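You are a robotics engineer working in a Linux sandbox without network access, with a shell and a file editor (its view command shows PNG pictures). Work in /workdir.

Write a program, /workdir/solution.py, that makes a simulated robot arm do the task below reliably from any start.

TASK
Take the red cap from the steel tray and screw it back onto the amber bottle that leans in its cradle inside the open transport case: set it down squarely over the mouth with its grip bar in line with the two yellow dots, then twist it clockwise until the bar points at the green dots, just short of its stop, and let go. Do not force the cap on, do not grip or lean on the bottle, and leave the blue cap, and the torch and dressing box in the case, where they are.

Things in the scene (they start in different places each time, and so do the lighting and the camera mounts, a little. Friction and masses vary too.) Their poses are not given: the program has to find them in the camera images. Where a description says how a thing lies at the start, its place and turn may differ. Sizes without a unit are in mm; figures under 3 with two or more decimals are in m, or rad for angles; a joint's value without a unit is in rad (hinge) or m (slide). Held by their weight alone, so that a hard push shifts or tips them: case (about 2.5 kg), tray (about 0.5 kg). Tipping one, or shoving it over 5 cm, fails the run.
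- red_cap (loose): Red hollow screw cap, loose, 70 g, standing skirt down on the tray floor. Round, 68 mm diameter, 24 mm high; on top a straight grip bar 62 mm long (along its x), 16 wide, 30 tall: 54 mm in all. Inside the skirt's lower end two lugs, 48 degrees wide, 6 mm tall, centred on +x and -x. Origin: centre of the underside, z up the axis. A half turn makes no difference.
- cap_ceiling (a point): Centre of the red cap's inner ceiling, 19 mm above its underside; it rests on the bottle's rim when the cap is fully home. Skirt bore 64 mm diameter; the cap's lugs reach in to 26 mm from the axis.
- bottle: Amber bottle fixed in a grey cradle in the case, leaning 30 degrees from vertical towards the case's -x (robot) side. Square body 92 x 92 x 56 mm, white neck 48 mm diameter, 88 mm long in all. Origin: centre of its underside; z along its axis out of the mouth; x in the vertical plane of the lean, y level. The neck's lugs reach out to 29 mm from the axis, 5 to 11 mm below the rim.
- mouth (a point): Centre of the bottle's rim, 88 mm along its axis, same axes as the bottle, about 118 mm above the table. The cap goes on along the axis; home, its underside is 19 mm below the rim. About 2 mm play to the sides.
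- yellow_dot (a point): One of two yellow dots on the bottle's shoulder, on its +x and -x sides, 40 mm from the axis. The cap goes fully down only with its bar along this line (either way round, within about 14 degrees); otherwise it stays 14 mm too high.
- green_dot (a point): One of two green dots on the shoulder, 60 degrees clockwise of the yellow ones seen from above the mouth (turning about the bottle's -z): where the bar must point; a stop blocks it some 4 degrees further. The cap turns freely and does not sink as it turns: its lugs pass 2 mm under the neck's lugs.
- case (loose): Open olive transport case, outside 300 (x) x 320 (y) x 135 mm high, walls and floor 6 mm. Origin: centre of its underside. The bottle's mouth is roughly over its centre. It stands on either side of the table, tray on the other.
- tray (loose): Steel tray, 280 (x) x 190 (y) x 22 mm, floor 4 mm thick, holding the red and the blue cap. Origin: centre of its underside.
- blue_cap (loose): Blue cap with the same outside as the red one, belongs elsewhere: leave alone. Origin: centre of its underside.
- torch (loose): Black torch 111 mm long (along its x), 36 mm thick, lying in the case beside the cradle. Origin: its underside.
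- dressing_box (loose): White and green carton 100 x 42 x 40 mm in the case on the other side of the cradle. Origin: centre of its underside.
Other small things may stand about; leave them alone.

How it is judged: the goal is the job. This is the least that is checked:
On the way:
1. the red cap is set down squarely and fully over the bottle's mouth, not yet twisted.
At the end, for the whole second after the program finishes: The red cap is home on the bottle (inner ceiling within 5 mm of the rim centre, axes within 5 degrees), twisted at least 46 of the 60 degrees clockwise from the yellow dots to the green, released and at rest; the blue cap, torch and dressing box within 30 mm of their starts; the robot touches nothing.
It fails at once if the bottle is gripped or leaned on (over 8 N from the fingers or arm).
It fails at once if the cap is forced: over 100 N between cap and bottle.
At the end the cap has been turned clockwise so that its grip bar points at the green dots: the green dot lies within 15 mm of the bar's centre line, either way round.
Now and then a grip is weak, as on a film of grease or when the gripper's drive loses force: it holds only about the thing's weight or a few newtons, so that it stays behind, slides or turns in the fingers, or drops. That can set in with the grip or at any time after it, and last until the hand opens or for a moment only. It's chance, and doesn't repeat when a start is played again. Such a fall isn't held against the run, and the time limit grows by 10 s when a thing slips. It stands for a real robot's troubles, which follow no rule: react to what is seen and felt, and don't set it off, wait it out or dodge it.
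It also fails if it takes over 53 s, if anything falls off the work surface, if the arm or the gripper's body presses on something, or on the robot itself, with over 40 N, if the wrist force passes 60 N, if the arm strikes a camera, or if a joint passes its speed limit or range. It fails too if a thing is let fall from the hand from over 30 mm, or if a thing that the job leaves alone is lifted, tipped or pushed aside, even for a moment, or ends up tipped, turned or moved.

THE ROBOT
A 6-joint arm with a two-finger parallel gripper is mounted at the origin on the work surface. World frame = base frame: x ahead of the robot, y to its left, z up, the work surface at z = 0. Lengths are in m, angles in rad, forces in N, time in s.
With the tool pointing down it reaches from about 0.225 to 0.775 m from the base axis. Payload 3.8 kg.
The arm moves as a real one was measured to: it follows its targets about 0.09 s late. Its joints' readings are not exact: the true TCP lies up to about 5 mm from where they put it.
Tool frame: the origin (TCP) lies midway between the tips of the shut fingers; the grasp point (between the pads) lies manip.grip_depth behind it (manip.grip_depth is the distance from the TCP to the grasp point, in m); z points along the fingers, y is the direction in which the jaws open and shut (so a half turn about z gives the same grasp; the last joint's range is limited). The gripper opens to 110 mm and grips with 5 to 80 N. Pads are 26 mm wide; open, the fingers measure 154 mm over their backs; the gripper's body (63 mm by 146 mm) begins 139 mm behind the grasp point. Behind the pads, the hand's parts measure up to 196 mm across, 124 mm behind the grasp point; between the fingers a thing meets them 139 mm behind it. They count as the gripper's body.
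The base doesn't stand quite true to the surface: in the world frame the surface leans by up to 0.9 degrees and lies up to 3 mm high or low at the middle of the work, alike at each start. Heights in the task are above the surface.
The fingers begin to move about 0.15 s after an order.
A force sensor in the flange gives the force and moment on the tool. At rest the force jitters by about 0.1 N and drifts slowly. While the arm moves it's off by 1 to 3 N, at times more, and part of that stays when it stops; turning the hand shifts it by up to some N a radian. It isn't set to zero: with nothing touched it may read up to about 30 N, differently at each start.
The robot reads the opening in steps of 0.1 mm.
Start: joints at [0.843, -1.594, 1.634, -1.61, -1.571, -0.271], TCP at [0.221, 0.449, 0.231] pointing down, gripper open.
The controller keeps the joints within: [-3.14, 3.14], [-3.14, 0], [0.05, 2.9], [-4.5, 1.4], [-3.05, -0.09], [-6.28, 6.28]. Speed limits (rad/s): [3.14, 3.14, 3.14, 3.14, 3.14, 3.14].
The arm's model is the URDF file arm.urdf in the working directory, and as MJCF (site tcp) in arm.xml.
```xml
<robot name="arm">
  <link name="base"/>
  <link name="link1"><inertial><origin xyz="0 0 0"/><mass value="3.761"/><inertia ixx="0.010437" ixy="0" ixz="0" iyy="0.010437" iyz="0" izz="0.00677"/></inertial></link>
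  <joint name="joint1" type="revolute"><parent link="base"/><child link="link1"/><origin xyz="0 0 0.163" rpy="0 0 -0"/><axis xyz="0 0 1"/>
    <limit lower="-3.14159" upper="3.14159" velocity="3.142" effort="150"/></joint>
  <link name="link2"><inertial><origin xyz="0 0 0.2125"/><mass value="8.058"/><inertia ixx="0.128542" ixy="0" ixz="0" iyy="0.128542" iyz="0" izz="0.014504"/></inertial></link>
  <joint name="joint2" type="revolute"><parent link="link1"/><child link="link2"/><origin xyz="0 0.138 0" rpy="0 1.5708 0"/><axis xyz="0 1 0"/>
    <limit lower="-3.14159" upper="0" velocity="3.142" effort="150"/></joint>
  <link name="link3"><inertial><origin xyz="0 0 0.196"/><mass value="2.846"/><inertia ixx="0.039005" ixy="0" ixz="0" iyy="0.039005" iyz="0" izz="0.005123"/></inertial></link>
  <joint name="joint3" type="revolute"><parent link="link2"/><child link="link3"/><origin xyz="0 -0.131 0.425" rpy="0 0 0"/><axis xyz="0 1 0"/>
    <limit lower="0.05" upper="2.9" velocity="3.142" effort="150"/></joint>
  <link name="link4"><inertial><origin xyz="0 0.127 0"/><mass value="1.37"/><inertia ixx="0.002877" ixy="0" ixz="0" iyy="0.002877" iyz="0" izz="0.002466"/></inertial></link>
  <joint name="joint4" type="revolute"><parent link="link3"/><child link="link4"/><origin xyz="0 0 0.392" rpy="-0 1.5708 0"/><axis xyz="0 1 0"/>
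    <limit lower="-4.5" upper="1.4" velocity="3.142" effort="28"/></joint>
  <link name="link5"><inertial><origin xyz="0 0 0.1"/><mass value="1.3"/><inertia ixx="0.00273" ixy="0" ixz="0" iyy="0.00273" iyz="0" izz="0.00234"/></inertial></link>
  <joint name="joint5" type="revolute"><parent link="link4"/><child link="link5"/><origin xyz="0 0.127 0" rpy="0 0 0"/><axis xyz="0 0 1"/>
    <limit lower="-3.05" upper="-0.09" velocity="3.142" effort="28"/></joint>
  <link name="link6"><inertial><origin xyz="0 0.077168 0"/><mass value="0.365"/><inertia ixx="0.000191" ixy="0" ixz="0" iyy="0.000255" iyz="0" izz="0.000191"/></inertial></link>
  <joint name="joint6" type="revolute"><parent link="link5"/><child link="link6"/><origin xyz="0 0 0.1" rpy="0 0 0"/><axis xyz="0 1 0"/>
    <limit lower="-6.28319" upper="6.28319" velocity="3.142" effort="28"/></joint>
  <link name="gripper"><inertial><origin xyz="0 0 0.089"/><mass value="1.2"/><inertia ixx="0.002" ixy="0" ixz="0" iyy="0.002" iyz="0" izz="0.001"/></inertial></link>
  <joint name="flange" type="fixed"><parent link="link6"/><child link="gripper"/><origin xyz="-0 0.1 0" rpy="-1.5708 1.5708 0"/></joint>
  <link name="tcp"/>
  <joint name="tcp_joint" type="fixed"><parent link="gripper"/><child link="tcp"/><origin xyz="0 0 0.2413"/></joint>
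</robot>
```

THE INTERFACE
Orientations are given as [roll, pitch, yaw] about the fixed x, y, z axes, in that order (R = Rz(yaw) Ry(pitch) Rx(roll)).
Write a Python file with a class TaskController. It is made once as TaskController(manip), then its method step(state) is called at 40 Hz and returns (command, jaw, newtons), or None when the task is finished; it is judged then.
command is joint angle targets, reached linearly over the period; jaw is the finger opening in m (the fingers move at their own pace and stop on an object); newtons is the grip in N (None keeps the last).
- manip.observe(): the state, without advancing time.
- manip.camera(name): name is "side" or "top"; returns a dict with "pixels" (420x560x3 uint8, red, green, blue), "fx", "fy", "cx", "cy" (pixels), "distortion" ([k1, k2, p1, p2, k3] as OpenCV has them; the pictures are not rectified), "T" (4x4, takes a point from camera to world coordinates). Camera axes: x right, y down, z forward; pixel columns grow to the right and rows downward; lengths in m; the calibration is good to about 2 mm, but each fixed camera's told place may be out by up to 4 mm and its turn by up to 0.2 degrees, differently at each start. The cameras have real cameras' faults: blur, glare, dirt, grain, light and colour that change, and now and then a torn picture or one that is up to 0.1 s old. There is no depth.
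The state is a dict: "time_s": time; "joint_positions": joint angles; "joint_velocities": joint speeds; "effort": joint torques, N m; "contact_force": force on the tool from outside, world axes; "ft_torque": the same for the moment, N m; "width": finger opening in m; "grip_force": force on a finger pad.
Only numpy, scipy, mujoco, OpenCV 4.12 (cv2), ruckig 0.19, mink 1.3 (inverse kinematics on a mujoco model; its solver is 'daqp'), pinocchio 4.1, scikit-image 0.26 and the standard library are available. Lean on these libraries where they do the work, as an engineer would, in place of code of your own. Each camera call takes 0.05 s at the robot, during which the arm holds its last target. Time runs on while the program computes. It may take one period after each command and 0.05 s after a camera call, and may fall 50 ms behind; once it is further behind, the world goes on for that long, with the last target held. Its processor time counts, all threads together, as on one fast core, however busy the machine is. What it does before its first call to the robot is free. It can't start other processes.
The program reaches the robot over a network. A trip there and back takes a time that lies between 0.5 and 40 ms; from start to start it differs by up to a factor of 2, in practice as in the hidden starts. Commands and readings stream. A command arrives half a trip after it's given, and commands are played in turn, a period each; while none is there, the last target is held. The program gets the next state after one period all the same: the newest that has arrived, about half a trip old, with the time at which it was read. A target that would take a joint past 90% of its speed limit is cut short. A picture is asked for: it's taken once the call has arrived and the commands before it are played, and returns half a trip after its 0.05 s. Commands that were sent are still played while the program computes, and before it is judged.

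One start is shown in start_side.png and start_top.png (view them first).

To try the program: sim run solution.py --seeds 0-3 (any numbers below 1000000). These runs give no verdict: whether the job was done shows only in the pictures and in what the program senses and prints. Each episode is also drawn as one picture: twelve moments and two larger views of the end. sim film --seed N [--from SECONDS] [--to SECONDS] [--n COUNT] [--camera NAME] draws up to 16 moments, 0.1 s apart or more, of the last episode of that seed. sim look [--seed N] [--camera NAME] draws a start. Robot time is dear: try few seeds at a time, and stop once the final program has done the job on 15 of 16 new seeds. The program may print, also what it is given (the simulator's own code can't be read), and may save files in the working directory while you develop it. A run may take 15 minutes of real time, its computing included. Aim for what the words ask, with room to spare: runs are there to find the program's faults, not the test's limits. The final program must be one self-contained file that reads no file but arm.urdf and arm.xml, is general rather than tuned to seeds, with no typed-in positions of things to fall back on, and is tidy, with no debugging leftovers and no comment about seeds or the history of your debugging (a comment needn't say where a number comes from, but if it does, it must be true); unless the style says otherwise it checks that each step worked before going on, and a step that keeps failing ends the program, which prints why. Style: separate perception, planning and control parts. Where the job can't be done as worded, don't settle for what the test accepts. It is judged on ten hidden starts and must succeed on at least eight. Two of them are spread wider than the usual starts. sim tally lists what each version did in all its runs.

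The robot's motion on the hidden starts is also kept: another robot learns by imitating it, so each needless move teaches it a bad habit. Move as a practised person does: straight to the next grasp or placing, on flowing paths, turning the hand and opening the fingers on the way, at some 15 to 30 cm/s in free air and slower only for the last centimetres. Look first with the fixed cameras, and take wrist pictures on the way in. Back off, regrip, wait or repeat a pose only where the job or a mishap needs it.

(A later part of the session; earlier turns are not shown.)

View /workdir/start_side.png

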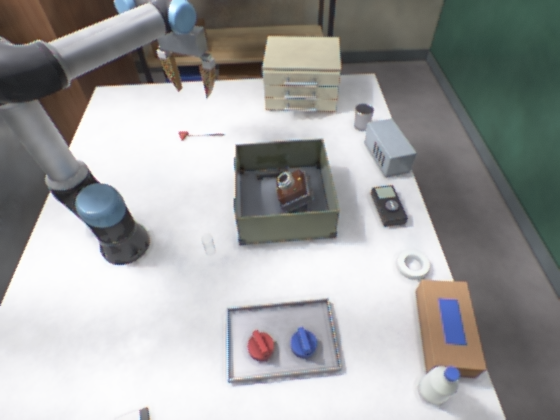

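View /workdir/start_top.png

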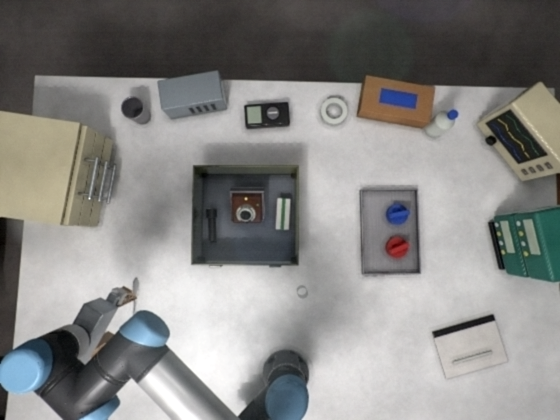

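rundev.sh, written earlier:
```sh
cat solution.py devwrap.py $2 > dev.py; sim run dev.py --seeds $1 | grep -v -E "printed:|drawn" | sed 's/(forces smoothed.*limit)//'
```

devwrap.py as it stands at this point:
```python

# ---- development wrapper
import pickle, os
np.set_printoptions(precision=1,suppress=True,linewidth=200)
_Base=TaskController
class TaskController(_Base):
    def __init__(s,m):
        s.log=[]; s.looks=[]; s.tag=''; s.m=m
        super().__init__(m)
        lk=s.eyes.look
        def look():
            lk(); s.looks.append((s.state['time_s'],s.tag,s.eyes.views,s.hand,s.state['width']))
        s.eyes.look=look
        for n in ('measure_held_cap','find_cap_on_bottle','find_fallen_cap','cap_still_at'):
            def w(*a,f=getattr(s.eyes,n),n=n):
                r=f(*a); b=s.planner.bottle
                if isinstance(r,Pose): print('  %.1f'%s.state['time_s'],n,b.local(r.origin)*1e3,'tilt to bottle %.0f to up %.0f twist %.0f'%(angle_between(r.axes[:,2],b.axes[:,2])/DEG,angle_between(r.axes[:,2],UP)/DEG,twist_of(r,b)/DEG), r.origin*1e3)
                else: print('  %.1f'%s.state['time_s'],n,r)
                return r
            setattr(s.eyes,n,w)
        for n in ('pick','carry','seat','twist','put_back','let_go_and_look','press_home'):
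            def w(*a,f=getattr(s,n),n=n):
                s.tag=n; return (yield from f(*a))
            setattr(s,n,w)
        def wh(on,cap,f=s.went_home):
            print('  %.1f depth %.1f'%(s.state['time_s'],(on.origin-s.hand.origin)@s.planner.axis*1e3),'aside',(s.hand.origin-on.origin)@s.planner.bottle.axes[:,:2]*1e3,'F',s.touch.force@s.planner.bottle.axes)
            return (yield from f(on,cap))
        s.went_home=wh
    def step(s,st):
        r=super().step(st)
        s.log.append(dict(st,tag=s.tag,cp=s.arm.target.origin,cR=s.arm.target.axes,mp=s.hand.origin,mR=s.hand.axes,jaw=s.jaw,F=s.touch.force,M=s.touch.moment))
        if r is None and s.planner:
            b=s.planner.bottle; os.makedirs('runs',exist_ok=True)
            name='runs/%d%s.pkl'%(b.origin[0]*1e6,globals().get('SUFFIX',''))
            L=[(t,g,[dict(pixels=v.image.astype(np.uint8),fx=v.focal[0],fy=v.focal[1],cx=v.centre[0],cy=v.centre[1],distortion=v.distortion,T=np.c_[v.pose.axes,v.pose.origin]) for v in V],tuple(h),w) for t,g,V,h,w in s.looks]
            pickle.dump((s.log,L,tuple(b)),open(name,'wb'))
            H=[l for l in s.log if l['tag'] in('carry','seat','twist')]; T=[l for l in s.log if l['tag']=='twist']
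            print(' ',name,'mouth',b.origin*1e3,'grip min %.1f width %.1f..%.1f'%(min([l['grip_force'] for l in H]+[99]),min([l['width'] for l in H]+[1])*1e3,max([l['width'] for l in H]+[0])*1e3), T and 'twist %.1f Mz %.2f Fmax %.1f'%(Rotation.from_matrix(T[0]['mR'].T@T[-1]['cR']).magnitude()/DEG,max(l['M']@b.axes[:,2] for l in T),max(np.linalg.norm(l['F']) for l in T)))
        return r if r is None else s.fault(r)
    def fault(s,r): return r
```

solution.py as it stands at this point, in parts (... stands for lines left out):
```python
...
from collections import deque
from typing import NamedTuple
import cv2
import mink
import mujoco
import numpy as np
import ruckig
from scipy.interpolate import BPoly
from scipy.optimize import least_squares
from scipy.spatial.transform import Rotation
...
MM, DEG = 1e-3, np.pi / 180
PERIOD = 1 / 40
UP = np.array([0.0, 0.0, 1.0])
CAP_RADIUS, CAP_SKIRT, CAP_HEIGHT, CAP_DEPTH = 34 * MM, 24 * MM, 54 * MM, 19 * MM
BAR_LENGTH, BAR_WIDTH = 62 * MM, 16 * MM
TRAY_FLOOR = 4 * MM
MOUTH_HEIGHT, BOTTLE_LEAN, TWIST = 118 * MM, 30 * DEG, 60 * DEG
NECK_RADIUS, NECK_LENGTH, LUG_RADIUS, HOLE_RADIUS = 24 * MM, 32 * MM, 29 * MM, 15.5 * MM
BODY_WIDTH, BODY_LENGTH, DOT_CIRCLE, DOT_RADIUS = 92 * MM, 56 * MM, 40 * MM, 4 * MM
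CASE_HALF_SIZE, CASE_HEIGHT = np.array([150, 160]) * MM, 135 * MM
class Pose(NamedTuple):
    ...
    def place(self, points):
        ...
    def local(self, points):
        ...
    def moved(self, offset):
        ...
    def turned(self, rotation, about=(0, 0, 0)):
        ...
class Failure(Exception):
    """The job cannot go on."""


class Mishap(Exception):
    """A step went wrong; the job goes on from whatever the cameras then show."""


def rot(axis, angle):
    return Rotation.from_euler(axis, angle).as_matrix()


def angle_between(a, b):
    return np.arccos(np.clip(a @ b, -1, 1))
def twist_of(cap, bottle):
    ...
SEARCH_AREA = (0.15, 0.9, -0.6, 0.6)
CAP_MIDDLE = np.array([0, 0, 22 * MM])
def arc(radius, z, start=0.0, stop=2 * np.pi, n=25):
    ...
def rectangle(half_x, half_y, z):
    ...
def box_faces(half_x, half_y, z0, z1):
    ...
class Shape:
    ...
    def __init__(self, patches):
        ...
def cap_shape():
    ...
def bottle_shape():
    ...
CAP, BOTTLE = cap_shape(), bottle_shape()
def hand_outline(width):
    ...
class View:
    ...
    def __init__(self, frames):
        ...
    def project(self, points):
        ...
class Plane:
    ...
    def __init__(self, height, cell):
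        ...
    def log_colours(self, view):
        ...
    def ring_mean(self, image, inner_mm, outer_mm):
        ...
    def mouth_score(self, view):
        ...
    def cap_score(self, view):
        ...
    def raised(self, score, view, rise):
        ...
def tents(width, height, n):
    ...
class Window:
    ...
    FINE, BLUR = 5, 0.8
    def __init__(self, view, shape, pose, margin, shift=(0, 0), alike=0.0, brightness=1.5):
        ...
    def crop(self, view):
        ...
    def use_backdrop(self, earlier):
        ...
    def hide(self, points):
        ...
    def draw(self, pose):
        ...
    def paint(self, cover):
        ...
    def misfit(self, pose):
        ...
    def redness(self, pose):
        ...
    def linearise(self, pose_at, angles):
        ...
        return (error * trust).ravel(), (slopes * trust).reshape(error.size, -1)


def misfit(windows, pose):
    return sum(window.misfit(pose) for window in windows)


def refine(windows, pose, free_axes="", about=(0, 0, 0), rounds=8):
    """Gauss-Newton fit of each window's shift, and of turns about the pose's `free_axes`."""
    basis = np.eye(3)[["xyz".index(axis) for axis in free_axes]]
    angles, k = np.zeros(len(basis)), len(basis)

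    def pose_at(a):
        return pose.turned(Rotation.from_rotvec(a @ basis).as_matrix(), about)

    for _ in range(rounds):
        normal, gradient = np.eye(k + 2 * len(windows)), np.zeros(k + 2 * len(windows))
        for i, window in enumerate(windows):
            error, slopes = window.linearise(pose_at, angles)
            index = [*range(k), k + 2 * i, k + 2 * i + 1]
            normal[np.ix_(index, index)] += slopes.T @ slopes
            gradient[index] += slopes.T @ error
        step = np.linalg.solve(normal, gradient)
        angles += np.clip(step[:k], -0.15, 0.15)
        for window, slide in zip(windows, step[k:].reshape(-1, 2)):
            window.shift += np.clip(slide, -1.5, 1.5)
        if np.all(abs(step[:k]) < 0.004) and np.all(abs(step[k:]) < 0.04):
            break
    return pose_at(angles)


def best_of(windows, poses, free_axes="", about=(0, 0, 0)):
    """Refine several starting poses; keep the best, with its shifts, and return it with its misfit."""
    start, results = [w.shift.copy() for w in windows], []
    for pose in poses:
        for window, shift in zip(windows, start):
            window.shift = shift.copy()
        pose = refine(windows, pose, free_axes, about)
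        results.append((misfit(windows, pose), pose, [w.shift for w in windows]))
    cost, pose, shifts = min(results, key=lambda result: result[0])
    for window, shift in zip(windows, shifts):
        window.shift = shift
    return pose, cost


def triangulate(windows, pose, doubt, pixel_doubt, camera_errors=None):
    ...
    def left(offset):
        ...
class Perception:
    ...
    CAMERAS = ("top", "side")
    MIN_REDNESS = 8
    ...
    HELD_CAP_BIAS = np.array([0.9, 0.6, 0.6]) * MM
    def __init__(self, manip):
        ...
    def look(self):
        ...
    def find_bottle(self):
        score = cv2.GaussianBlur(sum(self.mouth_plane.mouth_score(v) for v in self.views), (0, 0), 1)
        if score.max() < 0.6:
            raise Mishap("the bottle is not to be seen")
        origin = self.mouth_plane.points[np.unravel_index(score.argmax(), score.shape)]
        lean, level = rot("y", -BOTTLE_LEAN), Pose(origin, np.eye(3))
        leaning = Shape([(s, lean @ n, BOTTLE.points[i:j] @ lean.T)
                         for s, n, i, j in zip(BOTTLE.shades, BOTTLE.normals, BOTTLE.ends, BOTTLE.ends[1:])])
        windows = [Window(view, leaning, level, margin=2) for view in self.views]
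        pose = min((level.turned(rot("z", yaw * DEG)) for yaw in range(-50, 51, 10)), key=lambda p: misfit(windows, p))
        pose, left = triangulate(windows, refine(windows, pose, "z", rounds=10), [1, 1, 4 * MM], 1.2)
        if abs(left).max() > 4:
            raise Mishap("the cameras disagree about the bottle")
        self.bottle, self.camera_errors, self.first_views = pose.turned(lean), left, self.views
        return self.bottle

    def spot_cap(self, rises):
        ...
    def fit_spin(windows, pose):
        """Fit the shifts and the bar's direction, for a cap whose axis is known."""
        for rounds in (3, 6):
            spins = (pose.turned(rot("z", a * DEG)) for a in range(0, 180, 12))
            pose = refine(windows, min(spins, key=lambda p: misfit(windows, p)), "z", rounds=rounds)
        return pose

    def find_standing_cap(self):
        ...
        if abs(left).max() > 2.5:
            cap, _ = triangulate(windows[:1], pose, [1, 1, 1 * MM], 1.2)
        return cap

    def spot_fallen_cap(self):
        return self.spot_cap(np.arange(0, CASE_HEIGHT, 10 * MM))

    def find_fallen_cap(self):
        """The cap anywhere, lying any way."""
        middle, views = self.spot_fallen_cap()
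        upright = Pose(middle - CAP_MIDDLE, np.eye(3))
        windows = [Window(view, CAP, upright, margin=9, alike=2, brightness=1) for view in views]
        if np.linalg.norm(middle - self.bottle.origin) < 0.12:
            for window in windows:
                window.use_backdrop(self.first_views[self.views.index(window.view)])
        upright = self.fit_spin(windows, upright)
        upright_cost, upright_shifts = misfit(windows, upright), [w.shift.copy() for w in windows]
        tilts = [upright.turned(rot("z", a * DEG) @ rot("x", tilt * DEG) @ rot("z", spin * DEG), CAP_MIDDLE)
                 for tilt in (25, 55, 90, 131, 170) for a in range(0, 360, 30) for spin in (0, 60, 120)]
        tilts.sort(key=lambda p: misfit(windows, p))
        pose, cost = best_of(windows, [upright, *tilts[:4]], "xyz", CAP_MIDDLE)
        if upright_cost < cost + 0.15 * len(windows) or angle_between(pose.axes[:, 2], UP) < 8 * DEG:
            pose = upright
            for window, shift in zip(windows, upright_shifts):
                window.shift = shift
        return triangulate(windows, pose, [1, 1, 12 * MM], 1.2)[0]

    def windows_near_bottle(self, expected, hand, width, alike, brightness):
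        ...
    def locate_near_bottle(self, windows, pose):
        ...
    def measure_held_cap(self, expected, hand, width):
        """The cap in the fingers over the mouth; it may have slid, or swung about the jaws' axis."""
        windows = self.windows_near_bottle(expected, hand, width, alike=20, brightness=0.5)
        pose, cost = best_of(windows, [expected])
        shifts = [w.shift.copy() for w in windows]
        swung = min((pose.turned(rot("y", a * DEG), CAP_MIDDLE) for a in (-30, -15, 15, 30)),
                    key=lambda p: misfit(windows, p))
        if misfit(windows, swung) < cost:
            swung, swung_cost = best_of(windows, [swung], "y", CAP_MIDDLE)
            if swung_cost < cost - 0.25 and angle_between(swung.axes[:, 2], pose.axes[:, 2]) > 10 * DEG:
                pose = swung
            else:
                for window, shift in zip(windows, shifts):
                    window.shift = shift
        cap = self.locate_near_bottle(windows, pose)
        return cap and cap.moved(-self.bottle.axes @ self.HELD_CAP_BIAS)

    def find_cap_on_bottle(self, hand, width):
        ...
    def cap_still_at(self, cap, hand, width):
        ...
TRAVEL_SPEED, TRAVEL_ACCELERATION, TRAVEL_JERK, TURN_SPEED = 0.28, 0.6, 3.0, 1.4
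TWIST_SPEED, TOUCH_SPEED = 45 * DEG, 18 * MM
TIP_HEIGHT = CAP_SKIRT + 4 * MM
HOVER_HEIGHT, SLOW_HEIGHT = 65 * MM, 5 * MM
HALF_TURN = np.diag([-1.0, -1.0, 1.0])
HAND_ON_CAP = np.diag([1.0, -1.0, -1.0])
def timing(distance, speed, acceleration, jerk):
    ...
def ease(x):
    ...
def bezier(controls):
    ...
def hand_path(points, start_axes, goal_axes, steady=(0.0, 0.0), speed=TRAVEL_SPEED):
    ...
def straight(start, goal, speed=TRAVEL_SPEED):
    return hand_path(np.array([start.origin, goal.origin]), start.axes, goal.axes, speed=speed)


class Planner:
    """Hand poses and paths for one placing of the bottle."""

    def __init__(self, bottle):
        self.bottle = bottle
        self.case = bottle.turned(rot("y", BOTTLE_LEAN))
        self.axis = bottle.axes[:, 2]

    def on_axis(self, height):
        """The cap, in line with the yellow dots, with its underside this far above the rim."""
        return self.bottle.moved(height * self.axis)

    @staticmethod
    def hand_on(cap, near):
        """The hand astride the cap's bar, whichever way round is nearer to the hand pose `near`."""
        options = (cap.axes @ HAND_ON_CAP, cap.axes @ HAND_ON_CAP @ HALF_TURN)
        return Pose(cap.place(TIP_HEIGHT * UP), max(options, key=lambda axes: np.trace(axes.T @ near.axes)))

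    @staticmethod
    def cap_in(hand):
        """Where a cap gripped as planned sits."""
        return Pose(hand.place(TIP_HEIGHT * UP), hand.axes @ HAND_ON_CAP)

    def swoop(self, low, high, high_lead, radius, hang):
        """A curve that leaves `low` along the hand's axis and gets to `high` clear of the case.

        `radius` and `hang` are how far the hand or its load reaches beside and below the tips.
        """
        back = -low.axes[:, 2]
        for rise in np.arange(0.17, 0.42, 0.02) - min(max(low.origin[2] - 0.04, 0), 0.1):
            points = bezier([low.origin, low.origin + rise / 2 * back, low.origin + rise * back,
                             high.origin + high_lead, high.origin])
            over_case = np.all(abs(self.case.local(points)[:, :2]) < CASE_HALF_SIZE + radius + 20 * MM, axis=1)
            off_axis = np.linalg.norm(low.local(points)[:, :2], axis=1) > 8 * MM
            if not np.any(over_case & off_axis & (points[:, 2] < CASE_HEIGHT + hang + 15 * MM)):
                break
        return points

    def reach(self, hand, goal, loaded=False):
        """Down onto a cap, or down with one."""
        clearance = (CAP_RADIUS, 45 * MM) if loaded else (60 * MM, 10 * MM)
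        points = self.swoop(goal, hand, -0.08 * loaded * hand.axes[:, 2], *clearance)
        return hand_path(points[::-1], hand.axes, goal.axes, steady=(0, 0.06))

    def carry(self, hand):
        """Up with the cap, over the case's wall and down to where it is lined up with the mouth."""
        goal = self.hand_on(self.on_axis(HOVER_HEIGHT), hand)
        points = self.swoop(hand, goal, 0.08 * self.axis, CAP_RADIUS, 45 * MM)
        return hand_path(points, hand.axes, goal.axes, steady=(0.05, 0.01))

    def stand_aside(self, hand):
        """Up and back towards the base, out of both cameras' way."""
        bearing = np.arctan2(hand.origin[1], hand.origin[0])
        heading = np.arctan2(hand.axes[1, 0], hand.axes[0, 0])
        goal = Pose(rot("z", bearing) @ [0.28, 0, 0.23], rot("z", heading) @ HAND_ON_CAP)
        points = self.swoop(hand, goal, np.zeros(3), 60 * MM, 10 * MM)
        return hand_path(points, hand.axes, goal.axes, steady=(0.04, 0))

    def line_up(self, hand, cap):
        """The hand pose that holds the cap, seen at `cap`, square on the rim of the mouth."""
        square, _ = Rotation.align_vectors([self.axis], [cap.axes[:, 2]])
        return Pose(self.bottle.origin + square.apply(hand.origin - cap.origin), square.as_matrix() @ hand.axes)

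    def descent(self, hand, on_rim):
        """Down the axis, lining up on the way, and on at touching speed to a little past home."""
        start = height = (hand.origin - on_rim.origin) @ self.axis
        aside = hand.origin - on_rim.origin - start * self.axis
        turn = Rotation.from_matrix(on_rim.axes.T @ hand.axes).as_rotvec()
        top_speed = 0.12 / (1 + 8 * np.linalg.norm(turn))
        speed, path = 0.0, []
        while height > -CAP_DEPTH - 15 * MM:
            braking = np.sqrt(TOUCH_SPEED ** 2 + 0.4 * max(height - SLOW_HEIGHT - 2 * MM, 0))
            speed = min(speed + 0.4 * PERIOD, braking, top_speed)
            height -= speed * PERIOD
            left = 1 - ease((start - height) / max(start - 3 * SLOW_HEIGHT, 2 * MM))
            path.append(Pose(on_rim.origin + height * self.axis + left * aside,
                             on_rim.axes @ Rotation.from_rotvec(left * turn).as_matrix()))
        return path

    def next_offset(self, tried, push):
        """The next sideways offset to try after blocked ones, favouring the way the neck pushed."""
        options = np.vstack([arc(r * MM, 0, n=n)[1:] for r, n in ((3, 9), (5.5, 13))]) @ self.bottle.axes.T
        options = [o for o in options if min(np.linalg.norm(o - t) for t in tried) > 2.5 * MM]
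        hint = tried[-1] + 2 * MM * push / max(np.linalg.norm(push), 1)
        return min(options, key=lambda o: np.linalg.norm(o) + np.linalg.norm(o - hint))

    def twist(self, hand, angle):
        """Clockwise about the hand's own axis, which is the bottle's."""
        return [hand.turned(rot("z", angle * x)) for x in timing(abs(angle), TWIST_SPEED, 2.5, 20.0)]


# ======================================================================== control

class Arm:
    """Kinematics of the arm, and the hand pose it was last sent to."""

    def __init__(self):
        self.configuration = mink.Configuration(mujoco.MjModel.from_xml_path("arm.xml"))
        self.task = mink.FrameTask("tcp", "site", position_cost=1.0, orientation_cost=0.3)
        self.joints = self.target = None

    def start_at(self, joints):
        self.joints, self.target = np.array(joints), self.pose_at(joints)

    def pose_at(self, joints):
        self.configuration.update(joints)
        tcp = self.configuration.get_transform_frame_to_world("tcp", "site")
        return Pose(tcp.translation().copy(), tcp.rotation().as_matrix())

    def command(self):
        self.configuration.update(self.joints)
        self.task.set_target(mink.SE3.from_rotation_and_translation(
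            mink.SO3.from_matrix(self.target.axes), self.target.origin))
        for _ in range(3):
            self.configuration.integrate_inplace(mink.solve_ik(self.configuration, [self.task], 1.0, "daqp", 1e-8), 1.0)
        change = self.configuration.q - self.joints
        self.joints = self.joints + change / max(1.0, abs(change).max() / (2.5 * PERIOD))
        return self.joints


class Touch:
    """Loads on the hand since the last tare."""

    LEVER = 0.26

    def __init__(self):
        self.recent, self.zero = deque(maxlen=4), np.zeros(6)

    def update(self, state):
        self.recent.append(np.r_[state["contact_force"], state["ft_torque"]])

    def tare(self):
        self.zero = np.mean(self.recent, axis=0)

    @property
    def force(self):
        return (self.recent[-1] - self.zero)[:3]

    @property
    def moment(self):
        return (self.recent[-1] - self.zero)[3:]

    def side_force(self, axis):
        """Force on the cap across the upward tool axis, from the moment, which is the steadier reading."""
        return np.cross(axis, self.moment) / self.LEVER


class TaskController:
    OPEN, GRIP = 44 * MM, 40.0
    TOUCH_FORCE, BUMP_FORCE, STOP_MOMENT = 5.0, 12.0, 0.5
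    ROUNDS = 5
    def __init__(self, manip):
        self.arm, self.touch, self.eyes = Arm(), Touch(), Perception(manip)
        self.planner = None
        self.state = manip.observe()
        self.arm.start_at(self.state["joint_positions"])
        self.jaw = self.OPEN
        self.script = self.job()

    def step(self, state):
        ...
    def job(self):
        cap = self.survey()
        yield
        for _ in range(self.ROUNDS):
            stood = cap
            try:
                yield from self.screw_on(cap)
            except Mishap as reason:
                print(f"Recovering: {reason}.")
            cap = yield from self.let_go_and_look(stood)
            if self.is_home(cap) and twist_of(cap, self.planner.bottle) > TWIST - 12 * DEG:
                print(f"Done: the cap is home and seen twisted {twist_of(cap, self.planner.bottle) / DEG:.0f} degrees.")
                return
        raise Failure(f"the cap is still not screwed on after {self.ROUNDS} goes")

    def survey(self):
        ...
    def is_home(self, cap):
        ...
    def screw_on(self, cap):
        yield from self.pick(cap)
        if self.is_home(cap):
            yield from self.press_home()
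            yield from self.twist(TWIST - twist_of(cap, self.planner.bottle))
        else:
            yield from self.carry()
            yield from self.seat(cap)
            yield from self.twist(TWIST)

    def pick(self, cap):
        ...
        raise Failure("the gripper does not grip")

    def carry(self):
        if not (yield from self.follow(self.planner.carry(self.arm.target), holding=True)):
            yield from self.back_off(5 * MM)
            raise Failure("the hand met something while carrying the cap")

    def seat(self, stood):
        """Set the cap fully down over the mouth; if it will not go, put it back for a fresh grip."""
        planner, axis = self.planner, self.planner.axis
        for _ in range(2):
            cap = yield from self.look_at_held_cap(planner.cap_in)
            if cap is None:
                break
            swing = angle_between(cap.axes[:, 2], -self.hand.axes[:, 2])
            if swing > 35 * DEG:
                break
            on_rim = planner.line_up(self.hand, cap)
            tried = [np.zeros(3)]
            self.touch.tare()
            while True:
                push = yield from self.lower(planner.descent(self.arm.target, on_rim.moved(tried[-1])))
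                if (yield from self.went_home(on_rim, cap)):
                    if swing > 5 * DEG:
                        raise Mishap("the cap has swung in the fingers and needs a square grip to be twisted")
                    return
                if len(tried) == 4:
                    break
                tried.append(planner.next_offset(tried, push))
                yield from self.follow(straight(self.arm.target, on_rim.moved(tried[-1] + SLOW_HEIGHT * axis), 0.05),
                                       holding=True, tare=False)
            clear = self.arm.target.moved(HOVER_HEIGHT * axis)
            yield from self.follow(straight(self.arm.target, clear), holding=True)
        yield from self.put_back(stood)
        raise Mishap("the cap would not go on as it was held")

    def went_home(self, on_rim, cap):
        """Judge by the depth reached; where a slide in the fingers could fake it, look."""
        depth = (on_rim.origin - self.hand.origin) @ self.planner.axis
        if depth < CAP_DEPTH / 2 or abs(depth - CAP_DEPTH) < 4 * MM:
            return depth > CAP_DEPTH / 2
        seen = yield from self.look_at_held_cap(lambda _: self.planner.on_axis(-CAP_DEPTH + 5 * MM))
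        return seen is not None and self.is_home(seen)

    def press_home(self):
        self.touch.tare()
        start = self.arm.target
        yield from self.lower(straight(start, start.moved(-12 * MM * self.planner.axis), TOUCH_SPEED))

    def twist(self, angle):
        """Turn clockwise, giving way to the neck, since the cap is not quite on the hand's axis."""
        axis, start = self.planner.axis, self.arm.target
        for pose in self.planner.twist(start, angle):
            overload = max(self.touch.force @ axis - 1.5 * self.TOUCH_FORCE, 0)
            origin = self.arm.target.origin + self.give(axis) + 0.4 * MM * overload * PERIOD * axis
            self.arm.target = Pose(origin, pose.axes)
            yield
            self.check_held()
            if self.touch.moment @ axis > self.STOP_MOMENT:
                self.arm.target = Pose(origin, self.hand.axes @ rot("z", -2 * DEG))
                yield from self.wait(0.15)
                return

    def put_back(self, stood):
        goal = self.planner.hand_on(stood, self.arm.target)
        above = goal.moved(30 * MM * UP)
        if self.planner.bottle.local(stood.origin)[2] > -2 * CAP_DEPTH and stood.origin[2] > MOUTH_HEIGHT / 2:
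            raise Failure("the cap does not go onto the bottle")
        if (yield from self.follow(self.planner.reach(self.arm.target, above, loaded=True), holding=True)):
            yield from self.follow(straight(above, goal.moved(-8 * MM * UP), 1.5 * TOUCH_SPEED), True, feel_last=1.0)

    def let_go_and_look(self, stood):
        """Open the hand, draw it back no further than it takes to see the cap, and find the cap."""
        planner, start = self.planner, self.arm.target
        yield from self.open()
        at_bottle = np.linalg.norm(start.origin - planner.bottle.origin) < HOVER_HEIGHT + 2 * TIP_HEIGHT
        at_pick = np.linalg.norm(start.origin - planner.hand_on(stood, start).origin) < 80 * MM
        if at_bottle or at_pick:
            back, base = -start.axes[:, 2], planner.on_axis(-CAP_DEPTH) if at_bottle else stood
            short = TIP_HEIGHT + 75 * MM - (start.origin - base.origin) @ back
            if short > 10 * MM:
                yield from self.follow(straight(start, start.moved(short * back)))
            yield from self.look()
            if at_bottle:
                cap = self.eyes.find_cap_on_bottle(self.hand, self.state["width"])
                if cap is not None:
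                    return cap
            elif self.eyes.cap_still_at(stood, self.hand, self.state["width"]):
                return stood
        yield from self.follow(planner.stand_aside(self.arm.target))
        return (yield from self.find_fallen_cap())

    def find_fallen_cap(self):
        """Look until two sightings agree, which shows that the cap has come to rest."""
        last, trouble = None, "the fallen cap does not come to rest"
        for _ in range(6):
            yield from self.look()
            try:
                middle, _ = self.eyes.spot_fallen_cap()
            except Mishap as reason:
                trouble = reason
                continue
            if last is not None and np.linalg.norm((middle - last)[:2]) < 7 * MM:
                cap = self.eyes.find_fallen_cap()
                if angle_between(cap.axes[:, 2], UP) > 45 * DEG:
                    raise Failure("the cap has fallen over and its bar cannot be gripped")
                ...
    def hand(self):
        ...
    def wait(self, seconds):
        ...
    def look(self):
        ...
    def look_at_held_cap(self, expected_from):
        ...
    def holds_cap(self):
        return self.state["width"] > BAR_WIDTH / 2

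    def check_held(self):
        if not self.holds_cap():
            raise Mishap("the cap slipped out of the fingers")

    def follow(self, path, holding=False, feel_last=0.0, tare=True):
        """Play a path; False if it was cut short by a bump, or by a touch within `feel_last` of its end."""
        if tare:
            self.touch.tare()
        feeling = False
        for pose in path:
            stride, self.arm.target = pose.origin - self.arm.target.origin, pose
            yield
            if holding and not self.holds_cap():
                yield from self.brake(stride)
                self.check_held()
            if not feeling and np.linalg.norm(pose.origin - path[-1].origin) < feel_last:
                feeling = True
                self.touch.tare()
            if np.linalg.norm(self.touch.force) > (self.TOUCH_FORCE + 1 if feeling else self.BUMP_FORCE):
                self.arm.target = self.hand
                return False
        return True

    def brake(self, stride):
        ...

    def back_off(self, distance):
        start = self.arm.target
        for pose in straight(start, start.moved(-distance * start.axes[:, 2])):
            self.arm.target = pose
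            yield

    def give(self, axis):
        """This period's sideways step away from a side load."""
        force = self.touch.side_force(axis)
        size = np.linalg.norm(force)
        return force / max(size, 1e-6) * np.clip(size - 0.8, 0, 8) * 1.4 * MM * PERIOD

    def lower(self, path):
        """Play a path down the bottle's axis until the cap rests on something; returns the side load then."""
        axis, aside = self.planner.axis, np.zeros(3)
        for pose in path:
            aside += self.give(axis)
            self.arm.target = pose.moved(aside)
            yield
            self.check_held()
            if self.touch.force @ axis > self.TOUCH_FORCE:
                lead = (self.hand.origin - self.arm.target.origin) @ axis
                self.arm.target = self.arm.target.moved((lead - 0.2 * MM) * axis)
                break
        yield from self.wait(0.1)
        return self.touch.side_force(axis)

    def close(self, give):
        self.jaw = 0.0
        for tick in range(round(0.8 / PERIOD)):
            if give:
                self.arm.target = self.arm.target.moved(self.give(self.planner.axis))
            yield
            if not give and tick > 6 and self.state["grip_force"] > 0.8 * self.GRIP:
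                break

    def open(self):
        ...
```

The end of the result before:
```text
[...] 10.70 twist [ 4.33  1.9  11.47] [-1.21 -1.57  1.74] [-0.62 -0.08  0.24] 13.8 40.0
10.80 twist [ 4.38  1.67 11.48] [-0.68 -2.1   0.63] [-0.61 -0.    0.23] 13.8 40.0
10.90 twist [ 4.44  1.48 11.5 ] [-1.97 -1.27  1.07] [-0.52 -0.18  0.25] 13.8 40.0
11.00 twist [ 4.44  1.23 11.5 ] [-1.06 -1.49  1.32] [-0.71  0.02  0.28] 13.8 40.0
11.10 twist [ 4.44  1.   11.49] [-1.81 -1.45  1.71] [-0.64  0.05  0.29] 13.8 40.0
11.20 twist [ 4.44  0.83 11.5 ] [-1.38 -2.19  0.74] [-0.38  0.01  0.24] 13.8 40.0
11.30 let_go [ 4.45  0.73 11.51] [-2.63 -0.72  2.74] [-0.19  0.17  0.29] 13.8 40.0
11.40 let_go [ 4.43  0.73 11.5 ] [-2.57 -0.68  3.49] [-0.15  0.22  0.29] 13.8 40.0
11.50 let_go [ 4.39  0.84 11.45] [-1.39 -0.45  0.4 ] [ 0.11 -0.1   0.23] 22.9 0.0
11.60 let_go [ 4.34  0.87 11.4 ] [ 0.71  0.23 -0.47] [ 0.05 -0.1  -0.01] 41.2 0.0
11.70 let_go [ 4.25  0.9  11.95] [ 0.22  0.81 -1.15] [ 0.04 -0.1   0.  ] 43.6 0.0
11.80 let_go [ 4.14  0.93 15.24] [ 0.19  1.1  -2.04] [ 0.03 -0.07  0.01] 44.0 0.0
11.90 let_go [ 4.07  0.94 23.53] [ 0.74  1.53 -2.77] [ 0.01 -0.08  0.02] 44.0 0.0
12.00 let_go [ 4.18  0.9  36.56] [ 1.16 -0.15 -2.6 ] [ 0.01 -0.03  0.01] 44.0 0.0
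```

```bash
cd /workdir; python - <<'E'
s=open('solution.py').read()
def rep(a,b,n=1):
    global s
    assert s.count(a)>=1,a
    s=s.replace(a,b)
rep('''def rot(axis, angle):''','''class Slip(Mishap):
    """The cap has left the fingers."""


def rot(axis, angle):''')
rep('''def refine(windows, pose, free_axes="", about=(0, 0, 0), rounds=8):
    """Gauss-Newton fit of each window's shift, and of turns about the pose's `free_axes`."""
    basis = np.eye(3)[["xyz".index(axis) for axis in free_axes]]
''','''def refine(windows, pose, free_axes=(), about=(0, 0, 0), rounds=8):
    """Gauss-Newton fit of each window's shift, and of turns about `free_axes` of the pose's frame."""
    basis = np.reshape(free_axes, (-1, 3))
''')
rep('def best_of(windows, poses, free_axes="",','def best_of(windows, poses, free_axes=(),')
a=s.index('        lean, level = rot("y"'); b=s.index('        if abs(left).max() > 4:')
s=s[:a]+'''        poses = {yaw: Pose(origin, rot("z", yaw * DEG) @ rot("y", -BOTTLE_LEAN)) for yaw in range(-50, 51, 10)}
        windows = [Window(view, BOTTLE, poses[0], margin=2) for view in self.views]
        pose = min(poses.values(), key=lambda p: misfit(windows, p))
        pose = refine(windows, pose, UP @ pose.axes, rounds=10)
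        pose, left = triangulate(windows, pose, [1, 1, 4 * MM], 1.2)
'''+s[b:]
rep('= pose.turned(lean), left,','= pose, left,')
rep('misfit(windows, p)), "z", rounds=rounds)','misfit(windows, p)), UP, rounds=rounds)')
rep('"xyz", CAP_MIDDLE)','np.eye(3), CAP_MIDDLE)')
rep('[swung], "y", CAP_MIDDLE)','[swung], [0, 1, 0], CAP_MIDDLE)')
rep('return cap and cap.moved(','return None if cap is None else cap.moved(')
rep('''    """Loads on the hand since the last tare."""

    LEVER = 0.26
''','''    """Loads on the hand since the last tare."""

    LEVER = 0.26  # from the sensor to the cap
''')
rep('deque(maxlen=4)','deque(maxlen=10)')
rep('self.zero = np.mean(self.recent, axis=0)','self.zero = np.mean(list(self.recent)[-4:], axis=0)')
rep('''    def side_force(''','''    @property
    def jolt(self):
        """Change of force and of moment in the last quarter second, which the sensor's drift barely touches."""
        return np.split(self.recent[-1] - self.recent[0], 2)

    def side_force(''')
rep('TOUCH_FORCE, BUMP_FORCE, STOP_MOMENT = 5.0, 12.0, 0.5','TOUCH_FORCE, FINGER_FORCE, BUMP_FORCE, STOP_MOMENT = 5.0, 7.0, 12.0, 0.35')
rep('self.planner = None\n','self.planner = self.tray_spot = self.stood = None\n')
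rep('''        cap = self.survey()
        yield
        for _ in range(self.ROUNDS):
            stood = cap
            try:
                yield from self.screw_on(cap)
            except Mishap as reason:
                print(f"Recovering: {reason}.")
            cap = yield from self.let_go_and_look(stood)
            if self.is_home(cap) and twist_of(cap, self.planner.bottle) > TWIST - 12 * DEG:
                print(f"Done: the cap is home and seen twisted {twist_of(cap, self.planner.bottle) / DEG:.0f} degrees.")
                return
''','''        cap = self.tray_spot = self.survey()
        yield
        for _ in range(self.ROUNDS):
            slipped = False
            try:
                yield from self.screw_on(cap)
            except Mishap as reason:
                print(f"Recovering: {reason}.")
                slipped = isinstance(reason, Slip)
            cap = yield from self.let_go_and_look(cap if slipped else None)
            twist = twist_of(cap, self.planner.bottle)
            if self.is_home(cap) and abs(twist - TWIST) < 11 * DEG:
                print(f"Done: the cap is home and seen twisted {twist / DEG:.0f} degrees.")
                return
''')
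rep('self.planner = self.tray_spot = self.stood = None','self.planner = self.tray_spot = None')
rep('self.seat(cap)','self.seat()'); rep('def seat(self, stood)','def seat(self)'); rep('self.put_back(stood)','self.put_back()')
rep('self.went_home(on_rim, cap)','self.went_home(on_rim)'); rep('def went_home(self, on_rim, cap)','def went_home(self, on_rim)')
a=s.index('    def twist(self, angle):'); b=s.index('    def find_fallen_cap(self):\n        """Look until')
s=s[:a]+'''    def twist(self, angle):
        """Turn clockwise, giving way to the neck, since the cap is not quite on the hand's axis.

        The cap is leant lightly downhill against the neck, so that it does not roll when let go.
        """
        axis, downhill = self.planner.axis, -self.planner.bottle.axes[:, 0]
        for pose in self.planner.twist(self.arm.target, angle):
            overload = max(self.touch.force @ axis - 1.5 * self.TOUCH_FORCE, 0)
            origin = self.arm.target.origin + self.give(2.0 * downhill) + 0.4 * MM * overload * PERIOD * axis
            self.arm.target = Pose(origin, pose.axes)
            yield
            self.check_held()
            if self.touch.jolt[1] @ axis > self.STOP_MOMENT:
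                self.arm.target = Pose(origin, self.hand.axes @ rot("z", -2 * DEG))
                yield from self.wait(0.15)
                return

    def put_back(self):
        goal = self.planner.hand_on(self.tray_spot, self.arm.target)
        above, below = goal.moved(30 * MM * UP), goal.moved(-8 * MM * UP)
        if not (yield from self.follow(self.planner.reach(self.arm.target, above, loaded=True), holding=True)):
            raise Failure("the hand met something while taking the cap back")
        yield from self.follow(straight(above, below, 1.5 * TOUCH_SPEED), holding=True, feel_last=np.inf)

    def let_go_and_look(self, picked_at):
        """Open the hand, draw it back no further than it takes to see the cap, and find the cap.

        `picked_at` is where a cap that has slipped was picked up; it may have stayed behind there.
        """
        planner, start = self.planner, self.arm.target
        yield from self.open()
        if np.linalg.norm(start.origin - planner.bottle.origin) < HOVER_HEIGHT + 2 * TIP_HEIGHT:
            yield from self.look_past_hand(planner.on_axis(-CAP_DEPTH))
            cap = self.eyes.find_cap_on_bottle(self.hand, self.state["width"])
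            if cap is not None:
                return cap
        elif picked_at is not None and np.linalg.norm(start.origin - picked_at.origin) < 120 * MM:
            yield from self.look_past_hand(picked_at)
            if self.eyes.cap_still_at(picked_at, self.hand, self.state["width"]):
                return picked_at
        yield from self.follow(planner.stand_aside(self.arm.target))
        return (yield from self.find_fallen_cap())

    def look_past_hand(self, cap):
        start = self.arm.target
        back = -start.axes[:, 2]
        short = CAP_HEIGHT + 50 * MM - (start.origin - cap.origin) @ back
        if short > 15 * MM:
            yield from self.follow(straight(start, start.moved(short * back)))
        yield from self.look()

'''+s[b:]
rep('raise Mishap("the cap slipped out','raise Slip("the cap slipped out')
rep('''    def follow(self, path, holding=False, feel_last=0.0, tare=True):''','''    def follow(self, path, holding=False, feel_last=0.0):''')
rep('''        if tare:
            self.touch.tare()
''','')
rep(''', 0.05),
                                       holding=True, tare=False)''',', 0.05), holding=True)')
rep('''                yield from self.follow(straight(self.arm.target, on_rim.moved(tried[-1] + SLOW_HEIGHT * axis), 0.05), holding=True)''','''                again = on_rim.moved(tried[-1] + SLOW_HEIGHT * axis)
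                yield from self.follow(straight(self.arm.target, again, 0.05), holding=True)''')
rep('''            if np.linalg.norm(self.touch.force) > (self.TOUCH_FORCE + 1 if feeling else self.BUMP_FORCE):
''','''            touched = feeling and np.linalg.norm(self.touch.force) > self.FINGER_FORCE
            if touched or np.linalg.norm(self.touch.jolt[0]) > self.BUMP_FORCE:
''')
rep('''    def give(self, axis):
        """This period's sideways step away from a side load."""
        force = self.touch.side_force(axis)
''','''    def give(self, lean=0.0):
        """This period's step across the bottle's axis, away from a side load and along the force `lean`."""
        force = self.touch.side_force(self.planner.axis) + lean
''')
rep('aside += self.give(axis)','aside += self.give()'); rep('self.give(self.planner.axis)','self.give()')
rep('''            aside += self.give()
''','''            creeping = (self.arm.target.origin - pose.origin) @ axis < 1.5 * TOUCH_SPEED * PERIOD
            aside += self.give()
''')
rep('if self.touch.force @ axis > self.TOUCH_FORCE:','if self.touch.force @ axis > (self.TOUCH_FORCE if creeping else self.FINGER_FORCE):')
open('solution.py','w').write(s)
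d=open('devwrap.py').read().replace('wh(on,cap,','wh(on,').replace('f(on,cap)','f(on)'); open('devwrap.py','w').write(d)
E
cat > f_drop.py <<'E'

SUFFIX='drop'
_B2=TaskController
class TaskController(_B2):
    t0=None
    def fault(s,r):
        if s.t0 is None and s.tag in('carry','seat'):
            if not hasattr(s,'n'): s.n=0
            s.n+=1
            if s.n>=DROP[int(s.planner.bottle.origin[0]*1e3+.5)//10%len(DROP)]: s.t0=s.state['time_s']; print('  drop at',s.n,s.hand.origin*1e3)
        if s.t0 is not None and s.state['time_s']-s.t0<.2: return r[0],.02,r[2]
        return r
E
(cat f_drop.py; echo "DROP=[1]") > f1.py; sh rundev.sh 12,15; sh rundev.sh 13 f1.py; (cat f_drop.py; echo "DROP=[22]") > f1.py;  sh rundev.sh 14,15 f1.py
```

```text
seed 12: ran (13.79 s, 0.47 s of it while the program computed)
  peaks : {'wrist_N': 9.52, 'joint_speed': 0.43}
      6.6 measure_held_cap [-3.6 -3.8 64.1] tilt to bottle 0 to up 30 twist 0 [ 519.2 -153.1  172.3]
      8.9 depth 17.3 aside [ 0.3 -0.1] F [-0.4 -0.8  1.2]
      12.3 find_cap_on_bottle [ -0.5  -2.1 -17.4] tilt to bottle 0 to up 30 twist 53 [ 562.3 -158.4  103.3]
    Done: the cap is home and seen twisted 53 degrees.
      runs/554487.pkl mouth [ 554.5 -155.   118.7] grip min 40.0 width 13.8..13.9 twist 60.0 Mz 0.28 Fmax 3.2
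seed 15: ran (15.13 s, 0.57 s of it while the program computed)
  peaks : {'wrist_N': 11.25, 'joint_speed': 0.35}
      7.6 measure_held_cap [ 2.1 -1.1 68.5] tilt to bottle 0 to up 30 twist -0 [420.3 293.  177.5]
      10.1 depth 20.0 aside [0.4 0.1] F [0.3 0.6 4.5]
      13.6 find_cap_on_bottle [ -1.2  -1.4 -18. ] tilt to bottle 0 to up 30 twist 54 [459.4 282.9 101. ]
    Done: the cap is home and seen twisted 54 degrees.
      runs/452018.pkl mouth [452.  286.2 117.2] grip min 40.0 width 13.9..13.9 twist 60.0 Mz 0.15 Fmax 5.6
2 run
seed 13: ran (13.47 s, 0.52 s of it while the program computed)
  peaks : {'wrist_N': 10.87, 'joint_speed': 0.25}
      drop at 1 [547.1 253.8  31.4]
      6.4 measure_held_cap [-1.3 -1.9 47.9] tilt to bottle 0 to up 30 twist 0 [ 559.3 -197.1  159.3]
      8.6 depth 17.5 aside [ 0.3 -0.1] F [ 1.9 -0.5  1.5]
      11.9 find_cap_on_bottle [ -2.5   1.3 -21.2] tilt to bottle 0 to up 30 twist 55 [ 593.  -197.7   98.8]
    Done: the cap is home and seen twisted 55 degrees.
      runs/584466drop.pkl mouth [ 584.5 -198.   118.4] grip min 0.0 width 13.2..19.9 twist 60.0 Mz 0.00 Fmax 4.7
1 run
seed 14: ran (21.7 s, 1.95 s of it while the program computed)
  peaks : {'wrist_N': 11.33, 'joint_speed': 0.28}
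      drop at 22 [510.4 122.5  64.3]
    Recovering: the cap slipped out of the fingers.
      7.5 find_fallen_cap [-94.7 306.8 -83.9] tilt to bottle 30 to up 0 twist 105 [538.9 101.6  -3.2]
      14.2 measure_held_cap [-0.7 -3.6 65.2] tilt to bottle 0 to up 30 twist 0 [ 600.4 -202.8  173. ]
      16.8 depth 19.3 aside [ 0.3 -0.2] F [ 1.  -0.4  2.5]
      20.2 find_cap_on_bottle [ -1.3   0.3 -21.6] tilt to bottle 0 to up 30 twist 57 [ 642.  -191.3   97.5]
    Done: the cap is home and seen twisted 57 degrees.
      runs/632449drop.pkl mouth [ 632.4 -193.4  116.9] grip min 0.0 width 0.5..19.9 twist 60.0 Mz 0.03 Fmax 3.9
seed 15: ran (22.6 s, 2.47 s of it while the program computed)
  peaks : {'wrist_N': 12.83, 'joint_speed': 0.35}
      drop at 22 [ 387.  -203.6   66.1]
    Recovering: the cap slipped out of the fingers.
      8.2 find_fallen_cap [   6.9 -456.9 -136.7] tilt to bottle 30 to up 0 twist 85 [ 412.6 -175.1    2.2]
      14.8 measure_held_cap [ 2.  -1.1 69.7] tilt to bottle 0 to up 30 twist -0 [419.7 293.2 178.5]
      17.4 depth 20.2 aside [0.4 0.2] F [ 0.4 -1.3  4.3]
      20.9 find_cap_on_bottle [ -1.2  -1.3 -18.3] tilt to bottle 0 to up 30 twist 54 [459.5 282.9 100.7]
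    Done: the cap is home and seen twisted 54 degrees.
      runs/452018drop.pkl mouth [452.  286.2 117.2] grip min 0.0 width 0.5..19.9 twist 60.0 Mz 0.14 Fmax 5.8
2 run
```

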